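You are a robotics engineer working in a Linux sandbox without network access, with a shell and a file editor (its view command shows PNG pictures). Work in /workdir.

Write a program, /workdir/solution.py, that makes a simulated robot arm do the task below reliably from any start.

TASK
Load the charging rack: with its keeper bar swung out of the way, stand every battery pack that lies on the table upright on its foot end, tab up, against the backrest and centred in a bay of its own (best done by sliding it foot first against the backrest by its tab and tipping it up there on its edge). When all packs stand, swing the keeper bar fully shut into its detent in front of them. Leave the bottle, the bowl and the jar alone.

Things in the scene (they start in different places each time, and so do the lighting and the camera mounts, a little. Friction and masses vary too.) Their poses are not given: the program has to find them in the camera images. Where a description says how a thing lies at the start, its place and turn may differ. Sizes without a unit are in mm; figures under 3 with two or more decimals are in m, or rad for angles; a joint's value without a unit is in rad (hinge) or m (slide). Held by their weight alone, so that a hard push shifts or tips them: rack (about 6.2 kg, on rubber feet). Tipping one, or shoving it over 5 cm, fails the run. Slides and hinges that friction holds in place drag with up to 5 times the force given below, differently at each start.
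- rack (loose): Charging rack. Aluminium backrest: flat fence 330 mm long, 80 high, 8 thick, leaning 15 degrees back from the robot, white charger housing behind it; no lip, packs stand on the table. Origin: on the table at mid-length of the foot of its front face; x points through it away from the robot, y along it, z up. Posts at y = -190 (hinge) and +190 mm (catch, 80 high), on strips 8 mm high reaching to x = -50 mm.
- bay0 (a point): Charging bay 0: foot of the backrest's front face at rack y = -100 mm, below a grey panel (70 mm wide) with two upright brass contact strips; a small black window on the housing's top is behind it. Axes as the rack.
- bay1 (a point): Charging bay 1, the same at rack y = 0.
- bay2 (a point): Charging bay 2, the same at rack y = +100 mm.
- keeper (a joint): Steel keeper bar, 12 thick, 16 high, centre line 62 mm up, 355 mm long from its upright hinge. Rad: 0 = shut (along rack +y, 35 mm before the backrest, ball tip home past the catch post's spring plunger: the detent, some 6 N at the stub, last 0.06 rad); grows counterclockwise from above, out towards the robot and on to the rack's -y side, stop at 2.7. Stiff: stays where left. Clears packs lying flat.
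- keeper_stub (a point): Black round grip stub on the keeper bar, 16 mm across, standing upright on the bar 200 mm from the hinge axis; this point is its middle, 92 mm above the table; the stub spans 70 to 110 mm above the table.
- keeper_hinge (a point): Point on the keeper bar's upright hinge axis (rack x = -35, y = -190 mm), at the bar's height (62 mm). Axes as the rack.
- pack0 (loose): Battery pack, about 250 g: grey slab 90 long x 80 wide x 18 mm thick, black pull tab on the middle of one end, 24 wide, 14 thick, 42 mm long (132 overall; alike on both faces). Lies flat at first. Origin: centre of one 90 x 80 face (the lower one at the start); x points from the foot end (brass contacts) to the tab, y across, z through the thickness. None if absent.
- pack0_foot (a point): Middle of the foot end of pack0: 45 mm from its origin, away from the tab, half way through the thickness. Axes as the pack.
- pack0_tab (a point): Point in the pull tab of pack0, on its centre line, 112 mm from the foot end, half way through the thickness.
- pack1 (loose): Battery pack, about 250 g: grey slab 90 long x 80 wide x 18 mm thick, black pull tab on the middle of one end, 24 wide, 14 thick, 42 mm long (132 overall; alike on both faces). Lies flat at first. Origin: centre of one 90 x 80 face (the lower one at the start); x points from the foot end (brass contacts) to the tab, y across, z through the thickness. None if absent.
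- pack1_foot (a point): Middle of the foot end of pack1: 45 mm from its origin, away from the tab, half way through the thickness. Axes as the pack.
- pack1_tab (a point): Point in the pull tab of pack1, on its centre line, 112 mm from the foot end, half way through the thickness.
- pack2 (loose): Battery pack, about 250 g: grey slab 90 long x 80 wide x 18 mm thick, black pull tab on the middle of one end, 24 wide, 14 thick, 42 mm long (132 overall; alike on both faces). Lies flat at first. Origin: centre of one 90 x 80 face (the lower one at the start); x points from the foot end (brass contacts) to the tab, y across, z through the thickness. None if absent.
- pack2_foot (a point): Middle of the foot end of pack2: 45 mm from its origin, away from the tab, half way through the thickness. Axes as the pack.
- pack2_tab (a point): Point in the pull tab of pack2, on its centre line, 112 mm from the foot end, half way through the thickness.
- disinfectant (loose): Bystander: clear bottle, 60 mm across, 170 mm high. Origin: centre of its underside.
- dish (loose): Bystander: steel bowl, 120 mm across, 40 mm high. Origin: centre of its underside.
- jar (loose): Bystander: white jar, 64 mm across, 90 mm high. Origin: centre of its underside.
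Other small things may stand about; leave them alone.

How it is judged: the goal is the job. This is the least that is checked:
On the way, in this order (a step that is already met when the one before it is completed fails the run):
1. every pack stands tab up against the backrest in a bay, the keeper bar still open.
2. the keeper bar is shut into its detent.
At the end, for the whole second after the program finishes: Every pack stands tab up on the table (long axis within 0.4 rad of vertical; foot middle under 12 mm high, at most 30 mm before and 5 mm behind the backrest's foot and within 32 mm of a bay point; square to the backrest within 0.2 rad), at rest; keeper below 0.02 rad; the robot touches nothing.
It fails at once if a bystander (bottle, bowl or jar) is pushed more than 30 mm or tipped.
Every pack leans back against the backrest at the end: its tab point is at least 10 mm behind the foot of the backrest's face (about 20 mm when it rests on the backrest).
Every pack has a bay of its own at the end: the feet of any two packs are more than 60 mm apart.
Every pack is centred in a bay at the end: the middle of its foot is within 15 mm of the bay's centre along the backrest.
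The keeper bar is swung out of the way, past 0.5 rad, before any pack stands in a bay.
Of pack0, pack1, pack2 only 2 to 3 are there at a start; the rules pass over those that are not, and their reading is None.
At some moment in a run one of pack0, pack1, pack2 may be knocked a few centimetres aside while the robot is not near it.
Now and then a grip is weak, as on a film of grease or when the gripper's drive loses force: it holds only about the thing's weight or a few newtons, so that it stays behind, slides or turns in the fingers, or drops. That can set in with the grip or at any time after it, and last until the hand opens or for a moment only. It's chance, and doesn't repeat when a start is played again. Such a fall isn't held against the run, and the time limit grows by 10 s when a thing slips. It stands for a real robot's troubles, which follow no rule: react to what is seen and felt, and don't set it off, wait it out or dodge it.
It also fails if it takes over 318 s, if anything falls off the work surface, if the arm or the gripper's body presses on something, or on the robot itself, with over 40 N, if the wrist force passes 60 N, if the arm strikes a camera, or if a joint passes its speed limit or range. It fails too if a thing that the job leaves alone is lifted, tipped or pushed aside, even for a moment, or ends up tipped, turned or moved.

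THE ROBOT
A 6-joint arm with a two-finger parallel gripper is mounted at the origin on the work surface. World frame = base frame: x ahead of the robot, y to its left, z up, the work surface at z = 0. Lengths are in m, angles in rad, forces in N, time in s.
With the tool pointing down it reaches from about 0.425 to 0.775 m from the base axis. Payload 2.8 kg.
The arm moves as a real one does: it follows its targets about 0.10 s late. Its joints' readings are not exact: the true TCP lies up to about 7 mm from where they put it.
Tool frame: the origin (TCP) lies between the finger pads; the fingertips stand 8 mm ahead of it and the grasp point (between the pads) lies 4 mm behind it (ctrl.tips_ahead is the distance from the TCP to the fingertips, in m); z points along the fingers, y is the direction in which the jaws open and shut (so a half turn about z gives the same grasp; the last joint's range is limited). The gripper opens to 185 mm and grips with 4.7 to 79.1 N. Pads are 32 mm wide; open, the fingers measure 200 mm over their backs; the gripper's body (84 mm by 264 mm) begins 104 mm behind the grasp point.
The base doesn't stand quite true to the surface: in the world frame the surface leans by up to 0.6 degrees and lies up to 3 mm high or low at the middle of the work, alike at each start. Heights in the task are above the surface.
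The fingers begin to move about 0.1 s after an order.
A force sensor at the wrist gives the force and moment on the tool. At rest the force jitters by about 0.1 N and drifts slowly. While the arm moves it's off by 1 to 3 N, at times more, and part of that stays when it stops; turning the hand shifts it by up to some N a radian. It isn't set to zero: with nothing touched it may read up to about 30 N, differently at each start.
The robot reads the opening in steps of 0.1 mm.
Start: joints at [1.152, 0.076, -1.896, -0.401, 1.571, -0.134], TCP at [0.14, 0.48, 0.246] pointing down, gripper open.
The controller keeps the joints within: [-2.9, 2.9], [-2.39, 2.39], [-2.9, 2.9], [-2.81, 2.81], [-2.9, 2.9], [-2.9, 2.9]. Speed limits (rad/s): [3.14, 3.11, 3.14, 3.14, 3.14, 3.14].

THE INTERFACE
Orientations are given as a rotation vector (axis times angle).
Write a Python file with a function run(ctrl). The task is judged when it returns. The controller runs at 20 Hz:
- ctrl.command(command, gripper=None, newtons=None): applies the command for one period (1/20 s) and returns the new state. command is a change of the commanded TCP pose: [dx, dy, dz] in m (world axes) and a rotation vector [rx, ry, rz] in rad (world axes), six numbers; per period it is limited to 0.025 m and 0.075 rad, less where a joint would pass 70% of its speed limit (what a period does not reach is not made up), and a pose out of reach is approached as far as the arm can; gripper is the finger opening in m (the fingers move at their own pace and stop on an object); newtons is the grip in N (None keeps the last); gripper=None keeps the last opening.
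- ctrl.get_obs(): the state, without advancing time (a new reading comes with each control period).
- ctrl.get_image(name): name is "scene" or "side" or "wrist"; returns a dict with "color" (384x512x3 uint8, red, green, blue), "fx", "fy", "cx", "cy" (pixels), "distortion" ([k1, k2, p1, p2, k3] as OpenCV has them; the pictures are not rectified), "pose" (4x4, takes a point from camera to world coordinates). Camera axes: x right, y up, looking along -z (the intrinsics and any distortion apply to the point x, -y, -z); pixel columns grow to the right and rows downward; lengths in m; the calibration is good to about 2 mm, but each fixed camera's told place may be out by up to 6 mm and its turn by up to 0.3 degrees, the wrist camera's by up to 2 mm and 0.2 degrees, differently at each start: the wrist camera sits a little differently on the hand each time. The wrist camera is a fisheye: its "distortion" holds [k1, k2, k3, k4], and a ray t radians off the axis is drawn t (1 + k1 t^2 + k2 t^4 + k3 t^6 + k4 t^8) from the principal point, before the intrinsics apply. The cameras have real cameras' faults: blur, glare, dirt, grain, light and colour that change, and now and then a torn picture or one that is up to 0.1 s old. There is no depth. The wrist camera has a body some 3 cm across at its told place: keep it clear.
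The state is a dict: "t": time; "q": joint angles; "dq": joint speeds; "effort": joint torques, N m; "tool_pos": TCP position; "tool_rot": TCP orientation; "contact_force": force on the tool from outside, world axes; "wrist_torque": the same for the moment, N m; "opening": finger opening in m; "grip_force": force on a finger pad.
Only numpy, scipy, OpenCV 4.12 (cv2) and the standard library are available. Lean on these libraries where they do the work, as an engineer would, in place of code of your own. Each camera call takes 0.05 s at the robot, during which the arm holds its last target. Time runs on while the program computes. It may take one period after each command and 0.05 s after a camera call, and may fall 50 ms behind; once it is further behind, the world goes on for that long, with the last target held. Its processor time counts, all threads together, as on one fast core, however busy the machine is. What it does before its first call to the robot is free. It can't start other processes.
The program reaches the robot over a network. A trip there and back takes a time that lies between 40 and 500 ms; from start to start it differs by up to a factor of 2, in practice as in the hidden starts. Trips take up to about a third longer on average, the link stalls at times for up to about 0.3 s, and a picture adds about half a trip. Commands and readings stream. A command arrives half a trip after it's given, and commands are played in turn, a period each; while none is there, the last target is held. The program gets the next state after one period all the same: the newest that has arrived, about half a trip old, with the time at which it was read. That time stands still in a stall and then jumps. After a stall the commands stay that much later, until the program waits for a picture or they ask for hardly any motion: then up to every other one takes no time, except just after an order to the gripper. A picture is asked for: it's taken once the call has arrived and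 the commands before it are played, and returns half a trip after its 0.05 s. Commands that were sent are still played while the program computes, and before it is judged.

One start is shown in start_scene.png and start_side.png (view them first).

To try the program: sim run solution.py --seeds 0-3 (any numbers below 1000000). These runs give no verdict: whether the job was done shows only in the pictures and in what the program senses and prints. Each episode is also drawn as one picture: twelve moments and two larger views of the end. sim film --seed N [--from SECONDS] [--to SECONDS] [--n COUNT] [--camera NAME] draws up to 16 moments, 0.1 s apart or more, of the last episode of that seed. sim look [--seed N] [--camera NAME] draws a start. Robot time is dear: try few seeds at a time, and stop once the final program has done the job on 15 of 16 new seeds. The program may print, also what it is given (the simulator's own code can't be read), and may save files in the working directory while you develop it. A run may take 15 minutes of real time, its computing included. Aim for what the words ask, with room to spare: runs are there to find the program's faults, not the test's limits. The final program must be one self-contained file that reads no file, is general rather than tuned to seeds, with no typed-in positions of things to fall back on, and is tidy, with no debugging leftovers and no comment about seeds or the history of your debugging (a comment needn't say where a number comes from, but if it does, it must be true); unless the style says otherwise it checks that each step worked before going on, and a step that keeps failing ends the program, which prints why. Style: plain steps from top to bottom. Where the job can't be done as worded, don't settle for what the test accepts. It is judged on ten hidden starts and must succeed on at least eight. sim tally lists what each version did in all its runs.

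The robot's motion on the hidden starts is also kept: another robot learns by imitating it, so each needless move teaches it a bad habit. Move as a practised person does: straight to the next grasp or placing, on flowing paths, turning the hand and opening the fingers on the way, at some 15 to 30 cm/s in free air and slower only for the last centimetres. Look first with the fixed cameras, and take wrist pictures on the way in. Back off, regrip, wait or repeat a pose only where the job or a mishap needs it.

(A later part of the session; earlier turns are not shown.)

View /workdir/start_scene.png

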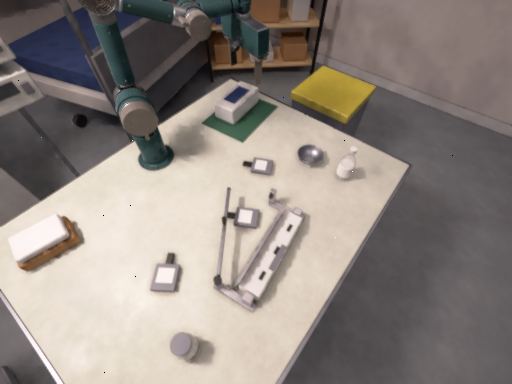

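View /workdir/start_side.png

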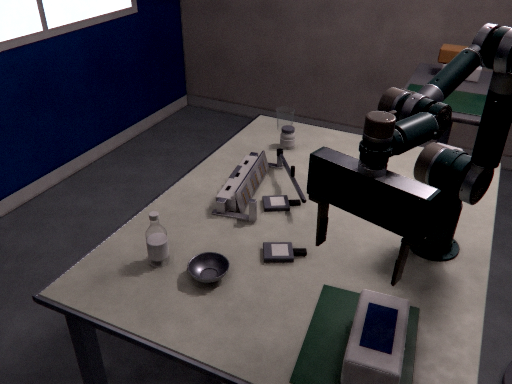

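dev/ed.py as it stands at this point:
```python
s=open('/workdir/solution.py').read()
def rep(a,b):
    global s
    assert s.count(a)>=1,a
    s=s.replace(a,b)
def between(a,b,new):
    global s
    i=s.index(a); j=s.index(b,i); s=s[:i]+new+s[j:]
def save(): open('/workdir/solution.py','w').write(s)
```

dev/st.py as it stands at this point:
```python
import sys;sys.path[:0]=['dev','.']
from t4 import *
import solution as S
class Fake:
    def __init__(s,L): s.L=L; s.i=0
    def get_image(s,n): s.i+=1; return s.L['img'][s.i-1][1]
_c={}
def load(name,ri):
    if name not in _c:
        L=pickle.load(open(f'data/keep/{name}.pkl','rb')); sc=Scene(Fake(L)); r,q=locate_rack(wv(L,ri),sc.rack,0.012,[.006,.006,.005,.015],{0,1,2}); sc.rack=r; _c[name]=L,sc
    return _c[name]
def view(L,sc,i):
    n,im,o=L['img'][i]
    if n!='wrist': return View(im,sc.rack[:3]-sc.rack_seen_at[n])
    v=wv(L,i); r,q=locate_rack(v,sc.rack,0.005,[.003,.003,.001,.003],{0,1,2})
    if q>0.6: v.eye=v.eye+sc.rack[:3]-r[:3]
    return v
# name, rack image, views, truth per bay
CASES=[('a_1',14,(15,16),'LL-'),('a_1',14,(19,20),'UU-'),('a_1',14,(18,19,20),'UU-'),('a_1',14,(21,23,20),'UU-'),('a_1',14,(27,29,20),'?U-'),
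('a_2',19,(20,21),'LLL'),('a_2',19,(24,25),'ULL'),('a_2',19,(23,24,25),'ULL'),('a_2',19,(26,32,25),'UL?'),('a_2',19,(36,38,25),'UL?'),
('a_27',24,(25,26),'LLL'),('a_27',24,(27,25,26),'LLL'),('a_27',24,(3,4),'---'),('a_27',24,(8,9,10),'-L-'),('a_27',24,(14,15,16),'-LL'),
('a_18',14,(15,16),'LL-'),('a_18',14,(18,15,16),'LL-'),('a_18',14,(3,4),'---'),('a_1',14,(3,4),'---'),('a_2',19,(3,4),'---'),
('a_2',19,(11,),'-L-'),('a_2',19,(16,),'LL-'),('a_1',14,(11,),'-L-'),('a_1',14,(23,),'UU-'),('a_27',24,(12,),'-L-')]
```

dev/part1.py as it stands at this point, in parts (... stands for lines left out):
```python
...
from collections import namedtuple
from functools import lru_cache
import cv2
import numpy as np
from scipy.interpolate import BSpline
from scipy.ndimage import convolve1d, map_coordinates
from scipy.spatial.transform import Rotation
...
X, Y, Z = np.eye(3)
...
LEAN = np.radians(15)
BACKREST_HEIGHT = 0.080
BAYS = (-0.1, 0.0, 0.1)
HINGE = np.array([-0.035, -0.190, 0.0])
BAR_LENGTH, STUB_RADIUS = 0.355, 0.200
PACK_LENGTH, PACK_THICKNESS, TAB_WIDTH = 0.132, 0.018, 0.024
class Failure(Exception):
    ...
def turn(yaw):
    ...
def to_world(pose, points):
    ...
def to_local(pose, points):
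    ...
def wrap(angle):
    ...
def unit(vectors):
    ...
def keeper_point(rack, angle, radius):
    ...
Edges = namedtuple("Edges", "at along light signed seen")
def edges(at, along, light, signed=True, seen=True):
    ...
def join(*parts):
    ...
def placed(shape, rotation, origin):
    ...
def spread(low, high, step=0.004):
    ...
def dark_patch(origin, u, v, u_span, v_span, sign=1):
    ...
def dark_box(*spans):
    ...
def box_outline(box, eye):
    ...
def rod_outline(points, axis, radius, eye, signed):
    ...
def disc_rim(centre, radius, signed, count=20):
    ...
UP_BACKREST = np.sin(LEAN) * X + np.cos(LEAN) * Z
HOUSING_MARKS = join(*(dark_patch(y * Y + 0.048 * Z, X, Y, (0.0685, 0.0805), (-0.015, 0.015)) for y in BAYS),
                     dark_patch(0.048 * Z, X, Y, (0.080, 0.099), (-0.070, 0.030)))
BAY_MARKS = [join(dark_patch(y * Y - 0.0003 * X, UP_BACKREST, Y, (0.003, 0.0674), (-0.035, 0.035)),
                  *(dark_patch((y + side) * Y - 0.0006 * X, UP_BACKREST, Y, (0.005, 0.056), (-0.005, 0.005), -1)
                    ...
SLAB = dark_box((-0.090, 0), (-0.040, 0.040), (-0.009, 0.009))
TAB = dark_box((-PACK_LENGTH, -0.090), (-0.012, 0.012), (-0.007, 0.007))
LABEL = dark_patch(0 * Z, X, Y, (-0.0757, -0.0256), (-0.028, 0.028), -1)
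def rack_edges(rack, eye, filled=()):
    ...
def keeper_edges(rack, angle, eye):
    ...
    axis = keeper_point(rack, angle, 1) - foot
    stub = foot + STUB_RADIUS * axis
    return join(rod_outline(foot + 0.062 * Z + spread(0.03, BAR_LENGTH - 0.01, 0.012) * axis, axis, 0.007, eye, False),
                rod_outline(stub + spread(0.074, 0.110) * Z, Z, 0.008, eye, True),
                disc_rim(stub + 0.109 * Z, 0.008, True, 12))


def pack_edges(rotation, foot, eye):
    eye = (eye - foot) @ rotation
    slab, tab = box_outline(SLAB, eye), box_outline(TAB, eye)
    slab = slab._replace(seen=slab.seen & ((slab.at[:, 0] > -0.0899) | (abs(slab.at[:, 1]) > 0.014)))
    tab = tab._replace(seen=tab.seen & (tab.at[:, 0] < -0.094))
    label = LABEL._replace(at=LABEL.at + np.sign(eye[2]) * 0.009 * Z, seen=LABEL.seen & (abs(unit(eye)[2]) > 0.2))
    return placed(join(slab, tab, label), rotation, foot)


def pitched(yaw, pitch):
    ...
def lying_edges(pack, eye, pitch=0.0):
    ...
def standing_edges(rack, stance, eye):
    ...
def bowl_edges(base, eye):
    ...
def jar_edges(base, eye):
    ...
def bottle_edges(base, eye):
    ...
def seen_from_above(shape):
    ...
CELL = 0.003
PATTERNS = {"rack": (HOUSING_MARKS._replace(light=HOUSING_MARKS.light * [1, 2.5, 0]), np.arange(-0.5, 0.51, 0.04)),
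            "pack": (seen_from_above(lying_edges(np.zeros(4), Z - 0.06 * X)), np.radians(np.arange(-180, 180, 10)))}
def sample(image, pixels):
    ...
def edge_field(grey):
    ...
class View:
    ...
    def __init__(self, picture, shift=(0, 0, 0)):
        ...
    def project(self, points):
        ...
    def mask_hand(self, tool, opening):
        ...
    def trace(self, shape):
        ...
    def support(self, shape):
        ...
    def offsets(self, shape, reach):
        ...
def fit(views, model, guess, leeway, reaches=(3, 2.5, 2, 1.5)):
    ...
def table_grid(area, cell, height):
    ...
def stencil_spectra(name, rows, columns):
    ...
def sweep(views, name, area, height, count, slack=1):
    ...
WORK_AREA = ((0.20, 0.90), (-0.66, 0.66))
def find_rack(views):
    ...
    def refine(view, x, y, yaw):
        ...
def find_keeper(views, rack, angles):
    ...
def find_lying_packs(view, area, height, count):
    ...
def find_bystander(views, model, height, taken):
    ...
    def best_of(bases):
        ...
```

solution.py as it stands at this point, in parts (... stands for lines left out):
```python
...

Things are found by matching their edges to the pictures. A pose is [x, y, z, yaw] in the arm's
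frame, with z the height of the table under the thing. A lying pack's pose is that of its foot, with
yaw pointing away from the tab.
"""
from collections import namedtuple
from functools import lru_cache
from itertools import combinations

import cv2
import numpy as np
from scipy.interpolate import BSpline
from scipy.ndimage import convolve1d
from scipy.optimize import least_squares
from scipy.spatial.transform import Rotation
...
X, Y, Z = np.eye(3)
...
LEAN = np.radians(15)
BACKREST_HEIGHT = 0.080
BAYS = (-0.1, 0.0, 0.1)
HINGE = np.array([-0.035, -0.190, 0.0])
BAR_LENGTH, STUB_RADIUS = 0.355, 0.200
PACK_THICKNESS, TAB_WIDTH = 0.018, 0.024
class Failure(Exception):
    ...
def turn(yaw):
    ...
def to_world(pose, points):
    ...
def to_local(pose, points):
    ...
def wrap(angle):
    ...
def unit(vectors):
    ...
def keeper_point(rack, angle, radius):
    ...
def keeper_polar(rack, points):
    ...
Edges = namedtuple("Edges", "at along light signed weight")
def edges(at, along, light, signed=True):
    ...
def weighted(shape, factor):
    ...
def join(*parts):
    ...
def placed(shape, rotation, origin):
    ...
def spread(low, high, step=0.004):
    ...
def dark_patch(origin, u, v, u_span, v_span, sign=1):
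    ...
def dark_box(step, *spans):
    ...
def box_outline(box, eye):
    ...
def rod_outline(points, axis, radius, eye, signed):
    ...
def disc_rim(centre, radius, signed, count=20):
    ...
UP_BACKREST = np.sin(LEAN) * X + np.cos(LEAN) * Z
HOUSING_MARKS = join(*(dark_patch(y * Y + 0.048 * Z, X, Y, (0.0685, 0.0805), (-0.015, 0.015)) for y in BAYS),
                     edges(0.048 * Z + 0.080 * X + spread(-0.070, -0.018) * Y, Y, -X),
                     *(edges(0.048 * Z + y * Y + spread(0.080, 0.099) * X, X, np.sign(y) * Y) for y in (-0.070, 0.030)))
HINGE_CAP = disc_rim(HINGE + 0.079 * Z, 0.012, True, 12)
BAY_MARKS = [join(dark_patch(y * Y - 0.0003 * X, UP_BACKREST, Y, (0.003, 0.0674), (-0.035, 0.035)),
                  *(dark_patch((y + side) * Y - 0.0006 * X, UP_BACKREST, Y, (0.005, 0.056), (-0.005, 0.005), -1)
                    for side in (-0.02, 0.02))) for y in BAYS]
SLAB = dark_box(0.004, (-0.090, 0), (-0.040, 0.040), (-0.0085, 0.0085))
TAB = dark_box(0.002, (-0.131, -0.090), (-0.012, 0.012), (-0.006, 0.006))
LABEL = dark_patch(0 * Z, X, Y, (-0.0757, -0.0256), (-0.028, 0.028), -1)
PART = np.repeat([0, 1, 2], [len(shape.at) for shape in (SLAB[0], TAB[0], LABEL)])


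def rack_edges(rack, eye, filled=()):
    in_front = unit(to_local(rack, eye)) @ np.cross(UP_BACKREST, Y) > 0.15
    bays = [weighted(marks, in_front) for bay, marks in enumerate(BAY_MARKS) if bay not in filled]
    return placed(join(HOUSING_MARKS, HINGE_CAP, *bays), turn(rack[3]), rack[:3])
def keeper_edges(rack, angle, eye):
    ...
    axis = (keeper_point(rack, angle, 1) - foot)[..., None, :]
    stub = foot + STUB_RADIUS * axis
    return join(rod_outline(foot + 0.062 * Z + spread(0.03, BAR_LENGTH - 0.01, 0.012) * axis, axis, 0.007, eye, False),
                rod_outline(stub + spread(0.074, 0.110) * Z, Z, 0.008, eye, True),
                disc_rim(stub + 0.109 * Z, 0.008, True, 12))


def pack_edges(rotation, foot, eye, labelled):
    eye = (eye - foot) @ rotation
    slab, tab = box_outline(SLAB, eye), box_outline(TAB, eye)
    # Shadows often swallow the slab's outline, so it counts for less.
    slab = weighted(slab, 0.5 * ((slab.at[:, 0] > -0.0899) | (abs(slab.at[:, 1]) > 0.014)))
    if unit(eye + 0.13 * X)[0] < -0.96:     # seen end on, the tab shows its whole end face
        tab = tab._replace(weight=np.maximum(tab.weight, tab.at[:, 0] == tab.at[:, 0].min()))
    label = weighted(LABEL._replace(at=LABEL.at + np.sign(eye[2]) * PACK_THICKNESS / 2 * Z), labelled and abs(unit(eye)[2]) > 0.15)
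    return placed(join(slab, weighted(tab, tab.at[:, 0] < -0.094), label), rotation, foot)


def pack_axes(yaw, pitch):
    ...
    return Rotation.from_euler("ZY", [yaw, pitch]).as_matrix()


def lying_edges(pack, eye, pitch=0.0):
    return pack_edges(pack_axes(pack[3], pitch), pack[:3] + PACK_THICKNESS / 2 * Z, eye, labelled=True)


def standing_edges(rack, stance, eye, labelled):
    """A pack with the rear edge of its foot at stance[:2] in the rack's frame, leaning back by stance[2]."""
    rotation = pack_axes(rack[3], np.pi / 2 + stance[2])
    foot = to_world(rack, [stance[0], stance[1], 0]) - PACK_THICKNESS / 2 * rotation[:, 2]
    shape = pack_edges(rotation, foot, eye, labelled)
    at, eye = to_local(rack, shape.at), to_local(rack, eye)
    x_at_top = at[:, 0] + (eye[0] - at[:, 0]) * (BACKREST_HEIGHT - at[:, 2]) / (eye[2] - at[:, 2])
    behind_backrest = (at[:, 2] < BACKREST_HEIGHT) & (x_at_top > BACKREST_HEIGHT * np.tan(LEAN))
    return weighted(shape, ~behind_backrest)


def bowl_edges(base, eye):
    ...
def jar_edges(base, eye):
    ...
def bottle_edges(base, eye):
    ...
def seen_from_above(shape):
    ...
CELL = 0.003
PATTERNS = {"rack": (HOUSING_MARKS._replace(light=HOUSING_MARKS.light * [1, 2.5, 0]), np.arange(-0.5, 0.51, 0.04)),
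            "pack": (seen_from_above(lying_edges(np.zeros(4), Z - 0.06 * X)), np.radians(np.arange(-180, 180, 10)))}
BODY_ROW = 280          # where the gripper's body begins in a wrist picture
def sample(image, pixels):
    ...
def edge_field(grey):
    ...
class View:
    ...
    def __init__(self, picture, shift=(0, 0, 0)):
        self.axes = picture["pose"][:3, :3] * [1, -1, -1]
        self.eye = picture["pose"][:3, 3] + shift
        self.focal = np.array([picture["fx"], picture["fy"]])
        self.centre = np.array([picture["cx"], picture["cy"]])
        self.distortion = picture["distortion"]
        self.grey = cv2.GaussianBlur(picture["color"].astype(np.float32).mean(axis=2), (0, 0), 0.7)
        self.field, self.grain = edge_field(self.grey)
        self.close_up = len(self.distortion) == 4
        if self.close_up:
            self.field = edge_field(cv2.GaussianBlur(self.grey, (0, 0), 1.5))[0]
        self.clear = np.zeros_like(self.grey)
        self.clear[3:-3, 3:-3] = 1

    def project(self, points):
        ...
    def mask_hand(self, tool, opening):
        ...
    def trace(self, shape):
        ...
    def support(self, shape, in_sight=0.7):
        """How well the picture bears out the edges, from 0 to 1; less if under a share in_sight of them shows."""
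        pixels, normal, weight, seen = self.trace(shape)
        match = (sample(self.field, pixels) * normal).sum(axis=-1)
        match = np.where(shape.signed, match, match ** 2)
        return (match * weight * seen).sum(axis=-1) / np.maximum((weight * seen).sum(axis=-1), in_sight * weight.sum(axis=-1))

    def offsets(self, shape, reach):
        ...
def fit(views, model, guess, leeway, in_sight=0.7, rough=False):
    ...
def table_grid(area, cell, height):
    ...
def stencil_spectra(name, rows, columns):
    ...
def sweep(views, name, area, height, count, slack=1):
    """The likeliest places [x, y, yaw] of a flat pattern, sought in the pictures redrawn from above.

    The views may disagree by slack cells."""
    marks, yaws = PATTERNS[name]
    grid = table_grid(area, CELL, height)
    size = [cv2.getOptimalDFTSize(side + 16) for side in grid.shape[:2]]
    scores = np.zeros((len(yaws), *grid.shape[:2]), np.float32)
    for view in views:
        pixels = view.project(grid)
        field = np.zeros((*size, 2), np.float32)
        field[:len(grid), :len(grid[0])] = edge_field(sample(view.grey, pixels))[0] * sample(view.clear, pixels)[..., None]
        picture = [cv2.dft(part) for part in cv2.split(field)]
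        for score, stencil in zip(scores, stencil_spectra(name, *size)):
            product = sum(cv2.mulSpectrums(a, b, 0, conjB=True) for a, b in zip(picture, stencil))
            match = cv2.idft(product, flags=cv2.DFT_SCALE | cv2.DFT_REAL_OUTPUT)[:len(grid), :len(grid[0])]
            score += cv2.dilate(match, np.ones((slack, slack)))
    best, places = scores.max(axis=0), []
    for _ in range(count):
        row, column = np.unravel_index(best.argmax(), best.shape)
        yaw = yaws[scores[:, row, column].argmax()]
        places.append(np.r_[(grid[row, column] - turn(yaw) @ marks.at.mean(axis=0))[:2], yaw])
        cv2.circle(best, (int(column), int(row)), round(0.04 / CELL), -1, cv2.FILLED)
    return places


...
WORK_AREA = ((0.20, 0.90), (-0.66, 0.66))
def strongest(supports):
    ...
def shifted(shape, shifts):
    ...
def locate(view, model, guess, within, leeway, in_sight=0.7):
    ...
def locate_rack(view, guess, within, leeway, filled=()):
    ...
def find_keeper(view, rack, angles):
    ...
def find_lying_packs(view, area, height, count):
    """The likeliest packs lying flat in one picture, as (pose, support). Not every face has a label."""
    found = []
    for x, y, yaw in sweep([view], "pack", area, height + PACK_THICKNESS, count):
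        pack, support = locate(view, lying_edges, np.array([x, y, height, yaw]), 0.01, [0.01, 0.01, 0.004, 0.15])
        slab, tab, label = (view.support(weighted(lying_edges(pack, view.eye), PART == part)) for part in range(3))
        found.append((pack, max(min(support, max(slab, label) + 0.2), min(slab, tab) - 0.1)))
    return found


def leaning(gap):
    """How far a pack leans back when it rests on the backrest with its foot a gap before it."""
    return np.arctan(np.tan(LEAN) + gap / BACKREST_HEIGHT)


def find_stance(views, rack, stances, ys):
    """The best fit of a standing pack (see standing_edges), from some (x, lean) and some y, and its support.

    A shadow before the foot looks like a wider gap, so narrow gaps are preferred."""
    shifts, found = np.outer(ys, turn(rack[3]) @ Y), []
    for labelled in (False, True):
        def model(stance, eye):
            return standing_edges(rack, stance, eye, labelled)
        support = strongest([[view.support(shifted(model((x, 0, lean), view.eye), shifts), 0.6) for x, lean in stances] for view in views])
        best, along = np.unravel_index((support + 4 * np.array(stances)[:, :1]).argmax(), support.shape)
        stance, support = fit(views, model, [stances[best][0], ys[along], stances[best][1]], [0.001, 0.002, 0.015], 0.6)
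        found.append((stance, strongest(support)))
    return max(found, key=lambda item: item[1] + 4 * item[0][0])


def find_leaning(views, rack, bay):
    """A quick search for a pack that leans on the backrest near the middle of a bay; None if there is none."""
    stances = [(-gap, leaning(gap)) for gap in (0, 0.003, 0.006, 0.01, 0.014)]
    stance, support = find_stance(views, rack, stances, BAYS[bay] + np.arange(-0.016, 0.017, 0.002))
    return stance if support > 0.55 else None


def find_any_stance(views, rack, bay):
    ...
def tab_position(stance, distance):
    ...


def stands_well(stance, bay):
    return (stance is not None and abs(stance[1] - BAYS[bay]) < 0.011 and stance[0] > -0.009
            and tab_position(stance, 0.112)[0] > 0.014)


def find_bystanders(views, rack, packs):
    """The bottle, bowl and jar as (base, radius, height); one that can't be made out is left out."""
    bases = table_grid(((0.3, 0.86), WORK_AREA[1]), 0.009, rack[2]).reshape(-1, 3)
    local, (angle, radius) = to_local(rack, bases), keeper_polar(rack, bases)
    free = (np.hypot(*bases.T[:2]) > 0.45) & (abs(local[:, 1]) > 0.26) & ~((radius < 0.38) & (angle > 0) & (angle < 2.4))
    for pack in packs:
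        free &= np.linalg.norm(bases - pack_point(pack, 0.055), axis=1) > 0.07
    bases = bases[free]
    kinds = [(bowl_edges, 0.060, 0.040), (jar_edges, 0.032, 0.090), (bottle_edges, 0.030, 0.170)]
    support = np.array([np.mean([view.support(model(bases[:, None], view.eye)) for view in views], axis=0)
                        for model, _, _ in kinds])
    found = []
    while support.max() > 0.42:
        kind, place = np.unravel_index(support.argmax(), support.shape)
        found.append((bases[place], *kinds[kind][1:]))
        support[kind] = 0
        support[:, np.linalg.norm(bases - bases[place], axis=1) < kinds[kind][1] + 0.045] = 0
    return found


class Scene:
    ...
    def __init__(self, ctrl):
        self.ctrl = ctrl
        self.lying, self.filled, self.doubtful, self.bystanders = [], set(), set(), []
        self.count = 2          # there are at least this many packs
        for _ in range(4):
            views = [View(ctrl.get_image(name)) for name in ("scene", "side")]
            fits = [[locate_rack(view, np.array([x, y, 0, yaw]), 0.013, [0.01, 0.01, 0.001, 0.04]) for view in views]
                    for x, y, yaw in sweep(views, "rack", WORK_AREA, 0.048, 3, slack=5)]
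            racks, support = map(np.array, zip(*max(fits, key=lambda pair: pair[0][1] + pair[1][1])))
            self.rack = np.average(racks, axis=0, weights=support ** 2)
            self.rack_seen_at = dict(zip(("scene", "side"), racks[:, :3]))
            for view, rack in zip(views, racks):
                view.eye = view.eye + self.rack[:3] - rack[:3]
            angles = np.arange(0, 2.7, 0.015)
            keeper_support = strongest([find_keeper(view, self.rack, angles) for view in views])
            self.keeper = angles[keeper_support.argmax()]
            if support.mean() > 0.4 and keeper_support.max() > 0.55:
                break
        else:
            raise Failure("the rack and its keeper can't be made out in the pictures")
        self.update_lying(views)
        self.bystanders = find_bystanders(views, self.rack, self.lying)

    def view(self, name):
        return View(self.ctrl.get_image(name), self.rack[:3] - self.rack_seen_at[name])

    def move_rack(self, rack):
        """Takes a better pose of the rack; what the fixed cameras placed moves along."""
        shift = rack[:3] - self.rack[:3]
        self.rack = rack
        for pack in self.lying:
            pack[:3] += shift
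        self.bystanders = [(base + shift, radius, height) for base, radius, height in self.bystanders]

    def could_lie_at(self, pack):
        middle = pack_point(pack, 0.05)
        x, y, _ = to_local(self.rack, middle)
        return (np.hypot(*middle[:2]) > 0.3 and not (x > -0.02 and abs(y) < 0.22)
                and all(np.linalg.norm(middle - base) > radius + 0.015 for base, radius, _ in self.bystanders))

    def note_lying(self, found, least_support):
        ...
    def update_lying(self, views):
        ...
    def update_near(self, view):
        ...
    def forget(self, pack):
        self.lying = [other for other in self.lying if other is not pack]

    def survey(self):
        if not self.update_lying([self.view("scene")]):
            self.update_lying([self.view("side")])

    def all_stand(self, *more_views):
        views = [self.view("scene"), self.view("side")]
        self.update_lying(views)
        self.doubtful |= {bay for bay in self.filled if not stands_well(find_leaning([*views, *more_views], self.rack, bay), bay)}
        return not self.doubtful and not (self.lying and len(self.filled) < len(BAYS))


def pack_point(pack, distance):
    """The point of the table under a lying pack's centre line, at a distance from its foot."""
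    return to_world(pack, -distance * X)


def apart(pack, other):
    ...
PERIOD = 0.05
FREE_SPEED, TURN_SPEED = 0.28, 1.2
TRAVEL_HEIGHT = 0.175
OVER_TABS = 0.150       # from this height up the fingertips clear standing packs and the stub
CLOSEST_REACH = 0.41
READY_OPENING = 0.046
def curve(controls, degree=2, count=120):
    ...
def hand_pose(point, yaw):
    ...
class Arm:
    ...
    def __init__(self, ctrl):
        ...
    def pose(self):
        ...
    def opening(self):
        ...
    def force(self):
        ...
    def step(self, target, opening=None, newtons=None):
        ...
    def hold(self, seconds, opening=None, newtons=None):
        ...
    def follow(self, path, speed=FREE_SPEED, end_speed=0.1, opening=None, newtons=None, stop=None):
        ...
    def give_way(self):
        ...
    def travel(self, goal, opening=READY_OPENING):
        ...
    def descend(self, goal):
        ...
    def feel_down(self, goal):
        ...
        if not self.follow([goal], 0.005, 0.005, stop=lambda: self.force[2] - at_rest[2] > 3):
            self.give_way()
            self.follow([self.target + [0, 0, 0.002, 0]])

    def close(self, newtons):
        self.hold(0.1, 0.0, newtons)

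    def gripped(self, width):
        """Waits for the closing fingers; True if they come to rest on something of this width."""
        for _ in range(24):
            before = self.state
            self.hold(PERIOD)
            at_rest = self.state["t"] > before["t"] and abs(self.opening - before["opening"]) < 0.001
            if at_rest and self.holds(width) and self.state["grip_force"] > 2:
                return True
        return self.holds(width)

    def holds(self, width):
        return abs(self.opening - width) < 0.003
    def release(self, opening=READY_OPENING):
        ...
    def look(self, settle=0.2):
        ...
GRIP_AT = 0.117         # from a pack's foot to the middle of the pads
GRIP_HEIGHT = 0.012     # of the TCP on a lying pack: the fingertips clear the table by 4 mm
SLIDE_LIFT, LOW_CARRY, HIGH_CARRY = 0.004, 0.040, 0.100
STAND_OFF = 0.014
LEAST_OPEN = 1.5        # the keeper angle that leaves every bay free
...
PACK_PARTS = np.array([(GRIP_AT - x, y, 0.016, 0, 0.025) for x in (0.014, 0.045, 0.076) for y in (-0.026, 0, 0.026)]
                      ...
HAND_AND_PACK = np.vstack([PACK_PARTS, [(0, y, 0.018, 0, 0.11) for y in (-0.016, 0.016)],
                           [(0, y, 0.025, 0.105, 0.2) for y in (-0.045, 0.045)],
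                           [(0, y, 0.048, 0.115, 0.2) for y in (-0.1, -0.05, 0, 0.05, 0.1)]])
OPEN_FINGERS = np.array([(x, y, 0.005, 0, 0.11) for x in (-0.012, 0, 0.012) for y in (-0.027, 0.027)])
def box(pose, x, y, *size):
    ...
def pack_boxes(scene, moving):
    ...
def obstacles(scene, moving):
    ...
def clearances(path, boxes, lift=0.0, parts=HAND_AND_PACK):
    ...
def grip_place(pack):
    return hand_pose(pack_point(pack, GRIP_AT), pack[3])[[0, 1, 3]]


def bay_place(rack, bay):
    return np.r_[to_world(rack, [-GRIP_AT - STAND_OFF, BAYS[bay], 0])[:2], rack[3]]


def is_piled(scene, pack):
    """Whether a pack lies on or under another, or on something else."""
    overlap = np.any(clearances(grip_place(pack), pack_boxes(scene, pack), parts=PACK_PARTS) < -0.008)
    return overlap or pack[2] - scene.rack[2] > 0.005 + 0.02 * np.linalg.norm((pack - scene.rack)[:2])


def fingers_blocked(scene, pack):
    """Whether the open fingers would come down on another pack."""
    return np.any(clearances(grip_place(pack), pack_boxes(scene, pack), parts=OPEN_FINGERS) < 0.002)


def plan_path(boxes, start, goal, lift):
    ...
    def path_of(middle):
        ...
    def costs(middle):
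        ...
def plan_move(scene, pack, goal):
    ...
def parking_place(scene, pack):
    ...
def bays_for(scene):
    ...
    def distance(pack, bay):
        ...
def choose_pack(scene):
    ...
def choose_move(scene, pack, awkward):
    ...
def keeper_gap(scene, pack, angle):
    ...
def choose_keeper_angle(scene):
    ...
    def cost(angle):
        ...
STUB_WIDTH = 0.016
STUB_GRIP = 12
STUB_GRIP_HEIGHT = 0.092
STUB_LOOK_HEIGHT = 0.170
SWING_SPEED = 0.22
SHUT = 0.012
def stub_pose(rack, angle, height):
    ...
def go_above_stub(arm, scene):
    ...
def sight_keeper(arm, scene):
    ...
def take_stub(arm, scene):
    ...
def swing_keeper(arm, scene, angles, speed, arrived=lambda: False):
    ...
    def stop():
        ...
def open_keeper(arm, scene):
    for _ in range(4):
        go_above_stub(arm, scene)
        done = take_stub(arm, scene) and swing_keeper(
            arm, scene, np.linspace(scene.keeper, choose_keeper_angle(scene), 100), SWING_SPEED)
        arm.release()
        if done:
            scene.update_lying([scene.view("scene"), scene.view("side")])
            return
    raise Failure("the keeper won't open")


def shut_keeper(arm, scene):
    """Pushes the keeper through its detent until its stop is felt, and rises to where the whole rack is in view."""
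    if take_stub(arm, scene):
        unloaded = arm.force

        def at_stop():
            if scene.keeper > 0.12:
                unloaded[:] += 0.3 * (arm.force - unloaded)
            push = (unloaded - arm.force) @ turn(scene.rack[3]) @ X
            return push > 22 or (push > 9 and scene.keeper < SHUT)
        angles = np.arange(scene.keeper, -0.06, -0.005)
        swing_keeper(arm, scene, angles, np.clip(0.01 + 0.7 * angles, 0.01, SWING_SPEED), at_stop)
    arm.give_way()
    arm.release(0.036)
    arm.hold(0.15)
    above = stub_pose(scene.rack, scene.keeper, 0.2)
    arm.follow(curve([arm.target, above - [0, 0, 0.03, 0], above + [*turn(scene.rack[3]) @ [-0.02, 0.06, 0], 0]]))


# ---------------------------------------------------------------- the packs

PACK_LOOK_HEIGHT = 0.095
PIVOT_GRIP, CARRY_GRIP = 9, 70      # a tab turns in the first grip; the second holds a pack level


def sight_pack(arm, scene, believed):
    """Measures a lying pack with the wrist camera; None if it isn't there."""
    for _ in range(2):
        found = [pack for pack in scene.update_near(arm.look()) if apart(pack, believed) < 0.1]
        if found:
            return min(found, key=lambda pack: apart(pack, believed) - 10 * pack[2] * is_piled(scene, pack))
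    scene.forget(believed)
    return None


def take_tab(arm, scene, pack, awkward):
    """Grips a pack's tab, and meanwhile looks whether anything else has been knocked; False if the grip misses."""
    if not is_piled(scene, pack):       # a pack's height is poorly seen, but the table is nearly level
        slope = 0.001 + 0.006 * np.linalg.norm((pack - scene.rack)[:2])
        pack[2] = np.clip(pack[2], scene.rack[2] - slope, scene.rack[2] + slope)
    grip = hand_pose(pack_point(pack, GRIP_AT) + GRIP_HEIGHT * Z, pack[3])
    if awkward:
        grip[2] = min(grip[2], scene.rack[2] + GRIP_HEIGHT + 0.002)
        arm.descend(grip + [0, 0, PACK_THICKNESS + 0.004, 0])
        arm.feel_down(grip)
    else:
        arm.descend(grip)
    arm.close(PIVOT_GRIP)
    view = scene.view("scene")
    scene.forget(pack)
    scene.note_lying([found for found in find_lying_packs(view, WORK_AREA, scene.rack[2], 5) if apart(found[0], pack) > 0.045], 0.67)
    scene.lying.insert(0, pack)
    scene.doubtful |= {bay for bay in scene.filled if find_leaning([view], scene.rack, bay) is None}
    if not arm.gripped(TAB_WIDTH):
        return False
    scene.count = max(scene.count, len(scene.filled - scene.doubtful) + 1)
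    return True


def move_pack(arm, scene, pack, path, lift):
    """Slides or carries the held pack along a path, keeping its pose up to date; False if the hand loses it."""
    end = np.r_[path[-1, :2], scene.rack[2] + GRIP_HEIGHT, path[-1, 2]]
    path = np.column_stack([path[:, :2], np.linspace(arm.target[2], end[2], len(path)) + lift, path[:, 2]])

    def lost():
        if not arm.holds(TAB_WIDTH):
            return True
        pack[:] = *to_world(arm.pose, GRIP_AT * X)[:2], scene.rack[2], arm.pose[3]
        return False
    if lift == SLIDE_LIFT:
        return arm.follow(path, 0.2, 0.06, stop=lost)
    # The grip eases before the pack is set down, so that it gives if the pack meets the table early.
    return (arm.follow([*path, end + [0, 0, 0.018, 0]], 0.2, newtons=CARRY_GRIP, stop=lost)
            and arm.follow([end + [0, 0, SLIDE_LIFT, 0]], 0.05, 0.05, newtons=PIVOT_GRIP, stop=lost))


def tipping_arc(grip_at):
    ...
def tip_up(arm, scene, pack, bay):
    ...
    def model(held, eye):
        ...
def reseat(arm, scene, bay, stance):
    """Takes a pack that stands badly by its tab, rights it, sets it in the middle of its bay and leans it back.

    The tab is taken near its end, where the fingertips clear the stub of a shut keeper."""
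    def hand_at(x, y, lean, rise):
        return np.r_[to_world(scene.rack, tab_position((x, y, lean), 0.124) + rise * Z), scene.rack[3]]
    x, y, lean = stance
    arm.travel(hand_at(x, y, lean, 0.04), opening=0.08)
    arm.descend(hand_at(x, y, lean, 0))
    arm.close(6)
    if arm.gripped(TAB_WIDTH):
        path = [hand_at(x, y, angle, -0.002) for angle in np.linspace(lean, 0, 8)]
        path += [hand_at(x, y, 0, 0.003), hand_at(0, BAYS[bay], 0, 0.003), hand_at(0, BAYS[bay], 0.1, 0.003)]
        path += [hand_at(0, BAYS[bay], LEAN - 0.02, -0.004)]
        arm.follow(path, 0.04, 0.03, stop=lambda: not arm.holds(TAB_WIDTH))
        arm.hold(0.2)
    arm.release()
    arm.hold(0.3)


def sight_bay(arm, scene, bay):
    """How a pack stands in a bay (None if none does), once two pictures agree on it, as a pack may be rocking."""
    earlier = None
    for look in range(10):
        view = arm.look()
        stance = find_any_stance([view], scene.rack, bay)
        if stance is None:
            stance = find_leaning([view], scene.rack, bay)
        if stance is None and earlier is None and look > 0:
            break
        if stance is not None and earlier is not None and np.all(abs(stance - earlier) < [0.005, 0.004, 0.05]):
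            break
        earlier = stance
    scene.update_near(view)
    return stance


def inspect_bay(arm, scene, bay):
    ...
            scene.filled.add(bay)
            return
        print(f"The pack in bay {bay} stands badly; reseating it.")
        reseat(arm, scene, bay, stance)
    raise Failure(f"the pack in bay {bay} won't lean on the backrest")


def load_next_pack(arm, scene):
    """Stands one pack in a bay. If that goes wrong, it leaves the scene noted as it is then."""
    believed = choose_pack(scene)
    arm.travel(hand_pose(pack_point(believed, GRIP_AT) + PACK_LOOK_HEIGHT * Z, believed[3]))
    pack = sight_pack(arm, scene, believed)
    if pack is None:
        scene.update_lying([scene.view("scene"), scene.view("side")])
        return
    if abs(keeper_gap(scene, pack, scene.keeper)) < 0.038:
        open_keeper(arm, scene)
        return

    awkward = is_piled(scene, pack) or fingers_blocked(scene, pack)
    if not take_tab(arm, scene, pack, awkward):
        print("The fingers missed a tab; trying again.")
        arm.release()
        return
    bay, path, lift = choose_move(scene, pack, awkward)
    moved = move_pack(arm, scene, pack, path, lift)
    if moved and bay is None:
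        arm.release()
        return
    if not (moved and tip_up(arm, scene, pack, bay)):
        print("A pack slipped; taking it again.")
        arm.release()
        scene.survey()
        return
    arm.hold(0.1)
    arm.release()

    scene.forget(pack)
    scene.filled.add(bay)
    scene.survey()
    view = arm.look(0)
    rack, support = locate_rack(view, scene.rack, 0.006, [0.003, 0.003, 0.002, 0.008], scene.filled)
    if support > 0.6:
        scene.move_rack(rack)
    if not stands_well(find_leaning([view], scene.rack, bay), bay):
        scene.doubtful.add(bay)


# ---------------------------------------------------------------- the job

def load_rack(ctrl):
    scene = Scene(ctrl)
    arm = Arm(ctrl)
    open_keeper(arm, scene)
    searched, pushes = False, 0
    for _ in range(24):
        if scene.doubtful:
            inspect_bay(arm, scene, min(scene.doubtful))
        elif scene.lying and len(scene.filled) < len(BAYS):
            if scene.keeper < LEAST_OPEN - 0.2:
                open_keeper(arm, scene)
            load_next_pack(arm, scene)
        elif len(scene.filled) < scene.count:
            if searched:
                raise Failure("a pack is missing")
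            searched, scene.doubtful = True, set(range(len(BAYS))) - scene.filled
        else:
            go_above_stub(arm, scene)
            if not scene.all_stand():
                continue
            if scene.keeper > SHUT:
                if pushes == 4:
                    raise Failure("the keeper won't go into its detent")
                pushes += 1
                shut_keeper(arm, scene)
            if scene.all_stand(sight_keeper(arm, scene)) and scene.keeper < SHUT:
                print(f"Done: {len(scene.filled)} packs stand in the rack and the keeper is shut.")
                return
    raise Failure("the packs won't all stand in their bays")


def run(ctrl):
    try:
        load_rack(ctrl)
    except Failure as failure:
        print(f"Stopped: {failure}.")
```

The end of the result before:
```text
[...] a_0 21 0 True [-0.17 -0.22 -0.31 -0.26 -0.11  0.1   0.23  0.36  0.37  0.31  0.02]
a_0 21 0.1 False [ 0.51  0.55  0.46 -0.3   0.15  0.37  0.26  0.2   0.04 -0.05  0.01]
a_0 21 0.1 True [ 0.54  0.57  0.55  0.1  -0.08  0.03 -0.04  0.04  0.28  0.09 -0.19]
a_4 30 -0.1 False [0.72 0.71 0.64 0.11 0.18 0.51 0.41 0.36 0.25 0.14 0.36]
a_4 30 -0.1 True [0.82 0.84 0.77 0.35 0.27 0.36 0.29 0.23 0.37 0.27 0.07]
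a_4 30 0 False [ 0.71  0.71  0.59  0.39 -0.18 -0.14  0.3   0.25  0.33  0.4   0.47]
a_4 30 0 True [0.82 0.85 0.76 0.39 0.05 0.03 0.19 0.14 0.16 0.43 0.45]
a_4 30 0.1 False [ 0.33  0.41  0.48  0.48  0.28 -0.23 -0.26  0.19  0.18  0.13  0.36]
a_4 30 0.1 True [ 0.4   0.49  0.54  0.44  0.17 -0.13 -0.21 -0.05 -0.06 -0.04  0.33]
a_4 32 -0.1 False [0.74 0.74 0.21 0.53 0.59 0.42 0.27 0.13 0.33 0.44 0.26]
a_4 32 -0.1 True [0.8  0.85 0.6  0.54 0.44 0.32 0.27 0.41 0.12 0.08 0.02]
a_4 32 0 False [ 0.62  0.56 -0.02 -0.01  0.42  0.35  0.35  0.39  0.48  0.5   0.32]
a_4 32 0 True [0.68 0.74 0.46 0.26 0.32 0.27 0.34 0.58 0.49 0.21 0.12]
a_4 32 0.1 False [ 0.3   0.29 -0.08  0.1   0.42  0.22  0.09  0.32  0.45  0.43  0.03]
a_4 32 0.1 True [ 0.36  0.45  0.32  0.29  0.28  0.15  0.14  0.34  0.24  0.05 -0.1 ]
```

```bash
cd /workdir && python3 - <<'E'
import sys; sys.path.insert(0,'dev')
import ed
from ed import rep,between,save
rep("PART = np.repeat([0, 1, 2], [len(shape.at) for shape in (SLAB[0], TAB[0], LABEL)])",
'''PART = np.repeat(["slab", "tab", "label"], [len(shape.at) for shape in (SLAB[0], TAB[0], LABEL)])
TAB_CORE = np.array(list(product(np.linspace(-0.128, -0.098, 5), (-0.008, 0, 0.008), (-0.003, 0.003))))''')
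rep("import combinations","import combinations, product")
rep('''            product = sum(cv2.mulSpectrums(a, b, 0, conjB=True) for a, b in zip(picture, stencil))
            match = cv2.idft(product,''','''            spectrum = sum(cv2.mulSpectrums(a, b, 0, conjB=True) for a, b in zip(picture, stencil))
            match = cv2.idft(spectrum,''')
rep("def pack_edges(rotation, foot, eye, labelled):","def pack_edges(rotation, foot, eye):")
rep("    label = weighted(LABEL._replace(at=LABEL.at + np.sign(eye[2]) * PACK_THICKNESS / 2 * Z), labelled and abs(unit(eye)[2]) > 0.15)",
"    label = weighted(LABEL._replace(at=LABEL.at + np.sign(eye[2]) * PACK_THICKNESS / 2 * Z), abs(unit(eye)[2]) > 0.15)")
rep(", eye, labelled=True)",", eye)")
between("def standing_edges(","    at, eye = to_local(rack, shape.at)",'''def standing_axes(rack, stance):
    """The axes and the foot of a standing pack.

    A stance is (x, y, lean): the rear edge of the foot in the rack's frame, and how far the pack leans back."""
    rotation = pack_axes(rack[3], np.pi / 2 + stance[2])
    return rotation, to_world(rack, [stance[0], stance[1], 0]) - PACK_THICKNESS / 2 * rotation[:, 2]


def standing_edges(rack, stance, eye, part):
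    shape = weighted(pack_edges(*standing_axes(rack, stance), eye), PART == part)
''')
rep('''        slab, tab, label = (view.support(weighted(lying_edges(pack, view.eye), PART == part)) for part in range(3))''',
'''        shape = lying_edges(pack, view.eye)
        slab, tab, label = (view.support(weighted(shape, PART == part)) for part in ("slab", "tab", "label"))''')
rep('''        return (match * weight * seen).sum(axis=-1) / np.maximum((weight * seen).sum(axis=-1), in_sight * weight.sum(axis=-1))
''','''        whole = np.maximum((weight * seen).sum(axis=-1), in_sight * weight.sum(axis=-1) + 1e-9)
        return (match * weight * seen).sum(axis=-1) / whole

    def darkness(self, points):
        """How dark the picture is at the points, from 0 (like the table, or out of sight) to 1."""
        pixels = self.project(points)
        dark = np.clip(1 - sample(self.grey, pixels) / self.table_grey, 0, 1) * sample(self.clear, pixels)
        return dark.mean(axis=-1)
''')
rep('''        self.close_up = len(self.distortion) == 4
''','''        self.table_grey = np.percentile(self.grey[::8, ::8], 75)
        self.close_up = len(self.distortion) == 4
''')
between("def find_stance(","def find_bystanders(",'''def find_stance(views, rack, bay):
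    """How a pack stands in or near a bay, judged by its black tab; None if none does."""
    upright = [(x, 0, 0) for x in np.arange(-0.036, 0, 0.002)]
    tipped = [(0, 0, lean) for lean in np.arange(0, 0.3, 0.016)]
    slumped = [(-gap, 0, leaning(gap)) for gap in (0.03, 0.037, 0.044, 0.051)]
    ys = BAYS[bay] + np.arange(-0.045, 0.046, 0.002)
    ys = ys[abs(ys) < 0.136]
    shifts = np.outer(ys, turn(rack[3]) @ Y)

    def score(view, stance):
        rotation, foot = standing_axes(rack, stance)
        outline = view.support(shifted(standing_edges(rack, stance, view.eye, "tab"), shifts), 0.6)
        return 0.55 * outline + 0.45 * view.darkness(TAB_CORE @ rotation.T + foot + shifts[:, None])
    stances = upright + tipped + slumped
    scores = np.average([[score(view, stance) for stance in stances] for view in views], axis=0,
                        weights=[1.5 if view.close_up else 1 for view in views])
    scores[-len(slumped):] -= 0.08
    best, along = np.unravel_index(scores.argmax(), scores.shape)
    if scores[best, along] < 0.53:
        return None
    stance = stances[best] + ys[along] * Y

    # The tab shows little of a small gap behind the foot, but a label does if the front face has one.
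    if stance[2] > 0.2 and views[0].close_up:
        stances = [np.array([-gap, stance[1], leaning(gap)]) for gap in np.arange(0, 0.031, 0.002)]
        support = [views[0].support(standing_edges(rack, other, views[0].eye, "label")) for other in stances]
        if max(support) > 0.75:
            return stances[np.argmax(support)]
    return stance


def tab_point(rack, stance, distance):
    """The point of a standing pack's centre line at a distance from its foot."""
    rotation, foot = standing_axes(rack, stance)
    return foot - distance * rotation[:, 0]


def stands_well(stance, bay):
    return stance is not None and stance[0] > -0.009 and abs(stance[1] - BAYS[bay]) < 0.0095 and stance[2] > 0.215


''')
rep("        self.count = 2          # there are at least this many packs\n","        self.count = 0          # of the packs known to be there\n")
between("    def all_stand(","def pack_point(",'''    def check_bays(self, *wrist_views):
        """Notes as doubtful every filled bay whose pack isn't seen to stand well, and any pack that lies."""
        views = self.fixed_views()
        self.update_lying(views)
        self.doubtful = {bay for bay in self.filled
                         if not stands_well(find_stance([*wrist_views, *views], self.rack, bay), bay)}

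    def all_stand(self):
        return not self.doubtful and not (self.lying and len(self.filled) < len(BAYS))


''')
rep('''    def move_rack(self, rack):''','''    def fixed_views(self):
        return [self.view("scene"), self.view("side")]

    def move_rack(self, rack):''')
rep('''[scene.view("scene"), scene.view("side")]''','scene.fixed_views()')
rep('''    def could_lie_at(''','''    def refine_rack(self, view):
        """Measures the rack again in a wrist picture taken over it."""
        rack, support = locate_rack(view, self.rack, 0.006, [0.003, 0.003, 0.002, 0.008], range(len(BAYS)))
        if support > 0.6:
            self.move_rack(rack)

    def could_lie_at(''')
rep('''        self.update_lying(views)
        self.bystanders =''','''        self.update_lying(views)
        self.bystanders =''')
# piles
between("def is_piled(","def fingers_blocked(",'''def is_piled(scene, pack):
    """Whether a pack lies on or under another; one that lies high may hide a pack that is missed."""
    overlap = np.any(clearances(grip_place(pack), pack_boxes(scene, pack), parts=PACK_PARTS) < -0.008)
    return overlap or (len(scene.lying) + len(scene.filled) < scene.count and pack[2] - scene.rack[2] > 0.008)


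''')
rep('''    def gripped(self, width):''','''    def gripped(self, width, within=0.003):''')
rep("at_rest and self.holds(width) and","at_rest and self.holds(width, within) and")
rep('''        return self.holds(width)

    def holds(self, width):
        return abs(self.opening - width) < 0.003''','''        return self.holds(width, within)

    def holds(self, width, within=0.003):
        return abs(self.opening - width) < within''')
rep('''    scene.forget(believed)
    return None''','''    scene.forget(believed)
    scene.count -= 1
    return None''')
between('''    view = scene.view("scene")
    scene.forget(pack)''',"def move_pack(",'''    found = find_lying_packs(scene.view("scene"), WORK_AREA, scene.rack[2], 5)
    scene.forget(pack)
    scene.note_lying([(other, support) for other, support in found if apart(other, pack) > 0.045], 0.67)
    scene.lying.insert(0, pack)
    return arm.gripped(TAB_WIDTH)


''')
rep("np.r_[to_world(scene.rack, tab_position((x, y, lean), 0.124) + rise * Z), scene.rack[3]]","np.r_[tab_point(scene.rack, (x, y, lean), 0.124) + rise * Z, scene.rack[3]]")
rep('''    if arm.gripped(TAB_WIDTH):
        path = [hand_at''','''    if arm.gripped(TAB_WIDTH, within=0.008):       # a tab that is askew holds the fingers wider
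        path = [hand_at''')
rep("arm.follow(path, 0.04, 0.03, stop=lambda: not arm.holds(TAB_WIDTH))","arm.follow(path, 0.04, 0.03, stop=lambda: not arm.holds(TAB_WIDTH, within=0.008))")
between("def sight_bay(","def load_next_pack(",'''def left_standing_well(arm, scene, bay):
    """Looks down between the open fingers at the pack that they have just let go."""
    view = arm.look(0)
    scene.refine_rack(view)
    return stands_well(find_stance([view], scene.rack, bay), bay)


def sight_bay(arm, scene, bay):
    """How a pack stands in a bay, or None. A pack may be rocking, so bad news has to be seen twice alike."""
    stances = []
    for _ in range(6):
        near, far = arm.look(), scene.fixed_views()
        scene.refine_rack(near)
        stance = find_stance([near, *far], scene.rack, bay)
        stances.append(np.ones(3) if stance is None else stance)
        if stands_well(stance, bay) or (len(stances) > 1 and np.all(abs(stances[-1] - stances[-2]) < [0.007, 0.007, 0.07])):
            break
    scene.update_lying(far)
    scene.update_near(near)
    return stance


def inspect_bay(arm, scene, bay):
    """Looks at a bay from close by and reseats its pack if need be; notes whether a pack stands there."""
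    scene.doubtful.discard(bay)
    scene.filled.add(bay)
    for _ in range(4):
        arm.travel(np.r_[to_world(scene.rack, [-0.12, BAYS[bay], 0.17]), scene.rack[3]])
        stance = sight_bay(arm, scene, bay)
        if stance is None:
            scene.filled.discard(bay)
            return
        if stands_well(stance, bay):
            return
        print(f"The pack in bay {bay} stands badly; reseating it.")
        reseat(arm, scene, bay, stance)
        if left_standing_well(arm, scene, bay):
            return
    raise Failure(f"the pack in bay {bay} won't lean on the backrest")


''')
rep('''    arm.release()
    arm.hold(0.3)
''','''    arm.release()
    arm.hold(0.6)
''')
between('''    view = arm.look(0)
    rack, support = locate_rack(view, scene.rack, 0.006, [0.003, 0.003, 0.002, 0.008], scene.filled)''',"# ---------------------------------------------------------------- the job",'''    if not left_standing_well(arm, scene, bay):
        scene.doubtful.add(bay)


''')
rep("[-0.02, 0.06, 0]","[-0.035, 0.06, 0]")
between("def load_rack(","def run(",'''def load_rack(ctrl):
    scene = Scene(ctrl)
    arm = Arm(ctrl)
    open_keeper(arm, scene)
    searched, pushes = False, 0
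    for _ in range(40):
        known = min(len(scene.lying) + len(scene.filled), len(BAYS))
        if scene.doubtful:
            inspect_bay(arm, scene, min(scene.doubtful))
        elif known > scene.count:
            # A pack that turns up has either been hidden or fallen out of its bay.
            if scene.filled:
                scene.check_bays()
            if not scene.doubtful:
                scene.count = known
        elif not scene.all_stand():
            if scene.keeper < LEAST_OPEN - 0.2:
                open_keeper(arm, scene)
            load_next_pack(arm, scene)
        elif known < max(scene.count, 2):
            if searched:
                raise Failure("a pack is missing")
            searched, scene.doubtful = True, set(range(len(BAYS))) - scene.filled
        else:
            if scene.keeper > SHUT:
                go_above_stub(arm, scene)
                scene.check_bays()
                if not scene.all_stand():
                    continue
                if pushes == 4:
                    raise Failure("the keeper won't go into its detent")
                pushes += 1
                shut_keeper(arm, scene)
            go_to_overview(arm, scene)
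            scene.check_bays(sight_keeper(arm, scene))
            if scene.all_stand() and scene.keeper <= SHUT:
                print(f"Done: {len(scene.filled)} packs stand in the rack and the keeper is shut.")
                return
    raise Failure("the packs won't all stand in their bays")


''')
between("    above = stub_pose(scene.rack, scene.keeper, 0.2)","# ---------------------------------------------------------------- the packs",'''

def go_to_overview(arm, scene):
    """Rises to where the wrist camera sees the shut keeper and every bay."""
    goal = hand_pose(to_world(scene.rack, [-0.07, 0.07, 0.2]), scene.rack[3] - np.pi / 2)
    arm.travel(goal, opening=None)


''')
rep("until its stop is felt, and rises to where the whole rack is in view.","until its stop is felt.")
save()
E
cat > dev/t13.py <<'E'
from st import *
import time
C=[c for c in CASES if len(c[2])>1 and c[2] not in ((8,9,10),(14,15,16))]+[('a_1',14,(9,),'-L-'),('a_1',14,(14,),'L??'),('a_2',19,(9,),'-L-'),('a_2',19,(14,),'L??'),('a_2',19,(19,),'??L'),('a_27',24,(10,),'-L-'),('a_27',24,(16,),'-?L'),('a_27',24,(24,),'L??'),('a_18',14,(9,),'-L-'),('a_18',14,(14,),'L??')]
src=open('solution.py').read().replace("    if scores[best, along] < 0.53:","    global SC; SC=scores[best,along]\n    if scores[best, along] < 0.53:"); G={}; exec(src,G)
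out=[]
for name,ri,idx,truth in C:
    L,sc=load(name,ri); V=[view(L,sc,i) for i in idx]
    for b in range(3):
        if truth[b]=='?': continue
        t=time.process_time(); s=G['find_stance'](V,sc.rack,b); out.append((truth[b],stands_well(s,b),round(G['SC'],2),name,idx,b,s,round(time.process_time()-t,2)))
for o in sorted(out,key=lambda o:o[:3]): print(*o)
E
python3 dev/t13.py
```

```text
- False 0.25 a_18 (9,) 0 None 0.08
- False 0.31 a_2 (9,) 0 None 0.08
- False 0.34 a_2 (3, 4) 0 None 0.14
- False 0.34 a_1 (9,) 0 None 0.08
- False 0.35 a_18 (18, 15, 16) 2 None 0.23
- False 0.37 a_18 (3, 4) 1 None 0.15
- False 0.38 a_27 (3, 4) 1 None 0.15
- False 0.38 a_2 (3, 4) 1 None 0.15
- False 0.39 a_1 (3, 4) 0 None 0.14
- False 0.39 a_2 (3, 4) 2 None 0.14
- False 0.4 a_27 (10,) 0 None 0.08
- False 0.41 a_27 (3, 4) 0 None 0.14
- False 0.42 a_18 (15, 16) 2 None 0.14
- False 0.45 a_27 (16,) 0 None 0.08
- False 0.46 a_1 (3, 4) 1 None 0.15
- False 0.48 a_27 (3, 4) 2 None 0.14
- False 0.51 a_1 (18, 19, 20) 2 None 0.28
- False 0.51 a_1 (21, 23, 20) 2 None 0.36
- False 0.52 a_1 (3, 4) 2 None 0.14
- False 0.53 a_18 (9,) 2 [0.    0.133 0.048] 0.08
- False 0.54 a_1 (27, 29, 20) 2 [-0.006  0.119  0.   ] 0.24
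- False 0.55 a_1 (9,) 2 [0.    0.133 0.048] 0.08
- False 0.56 a_18 (3, 4) 2 [-0.016  0.135  0.   ] 0.14
- False 0.6 a_1 (15, 16) 2 [-0.016  0.135  0.   ] 0.14
- False 0.61 a_18 (3, 4) 0 [-0.02  -0.073  0.   ] 0.14
- False 0.62 a_2 (9,) 2 [0.    0.135 0.032] 0.09
- False 0.63 a_1 (19, 20) 2 [-0.004  0.113  0.   ] 0.15
- False 0.66 a_27 (10,) 2 [0.    0.131 0.032] 0.08
L True 0.6 a_2 (23, 24, 25) 2 [0.    0.097 0.272] 0.23
L True 0.69 a_27 (27, 25, 26) 0 [-0.002 -0.099  0.285] 0.23
L True 0.74 a_27 (16,) 2 [0.    0.099 0.272] 0.09
L True 0.76 a_1 (15, 16) 1 [ 0.    -0.001  0.288] 0.14
L True 0.76 a_27 (25, 26) 2 [0.    0.099 0.272] 0.14
L True 0.76 a_27 (10,) 1 [ 0.    -0.001  0.288] 0.09
L True 0.77 a_27 (25, 26) 1 [ 0.    -0.005  0.272] 0.15
L True 0.77 a_2 (19,) 2 [0.    0.101 0.288] 0.09
L True 0.78 a_27 (27, 25, 26) 1 [-0.002 -0.003  0.285] 0.25
L True 0.79 a_27 (25, 26) 0 [ 0.    -0.101  0.272] 0.14
L True 0.79 a_1 (9,) 1 [ 0.    -0.001  0.288] 0.1
L True 0.79 a_27 (24,) 0 [ 0.    -0.101  0.288] 0.09
L True 0.79 a_18 (9,) 1 [0.    0.003 0.288] 0.09
L True 0.8 a_2 (20, 21) 2 [0.    0.099 0.272] 0.16
L True 0.8 a_2 (24, 25) 2 [0.    0.099 0.272] 0.14
L True 0.8 a_27 (27, 25, 26) 2 [-0.002  0.099  0.285] 0.23
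L True 0.8 a_18 (18, 15, 16) 0 [-0.004  -0.099   0.3078] 0.25
L True 0.81 a_1 (14,) 0 [ 0.    -0.101  0.288] 0.09
L True 0.82 a_18 (18, 15, 16) 1 [0.    0.003 0.272] 0.26
L True 0.82 a_2 (9,) 1 [ 0.    -0.003  0.288] 0.1
L True 0.82 a_18 (14,) 0 [ 0.    -0.103  0.288] 0.09
L True 0.83 a_1 (15, 16) 0 [ 0.    -0.103  0.288] 0.14
L True 0.83 a_2 (14,) 0 [ 0.    -0.101  0.288] 0.09
L True 0.84 a_2 (24, 25) 1 [ 0.    -0.003  0.272] 0.16
L True 0.84 a_2 (26, 32, 25) 1 [ 0.    -0.005  0.272] 0.26
L True 0.84 a_2 (36, 38, 25) 1 [ 0.    -0.005  0.272] 0.24
L True 0.85 a_2 (20, 21) 1 [ 0.    -0.005  0.272] 0.15
L True 0.85 a_2 (23, 24, 25) 1 [ 0.    -0.003  0.272] 0.25
L True 0.85 a_18 (15, 16) 1 [0.    0.001 0.288] 0.15
L True 0.87 a_2 (20, 21) 0 [ 0.    -0.101  0.288] 0.15
L True 0.87 a_18 (15, 16) 0 [ 0.    -0.103  0.288] 0.14
U False 0.63 a_1 (18, 19, 20) 1 [0.    0.009 0.   ] 0.41
U False 0.65 a_1 (21, 23, 20) 1 [0.    0.009 0.   ] 0.36
U False 0.65 a_1 (27, 29, 20) 1 [0.    0.011 0.016] 0.28
U False 0.69 a_1 (19, 20) 1 [ 0.    -0.039  0.208] 0.15
U False 0.71 a_2 (26, 32, 25) 0 [-0.002 -0.093  0.   ] 0.21
U False 0.71 a_2 (36, 38, 25) 0 [-0.006 -0.093  0.   ] 0.22
U False 0.74 a_1 (18, 19, 20) 0 [-0.008 -0.075  0.   ] 0.34
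U False 0.75 a_2 (23, 24, 25) 0 [-0.01  -0.091  0.   ] 0.23
U False 0.77 a_1 (21, 23, 20) 0 [-0.008 -0.075  0.   ] 0.32
U False 0.8 a_1 (19, 20) 0 [-0.008 -0.079  0.   ] 0.14
U False 0.86 a_2 (24, 25) 0 [-0.006 -0.091  0.   ] 0.16
```

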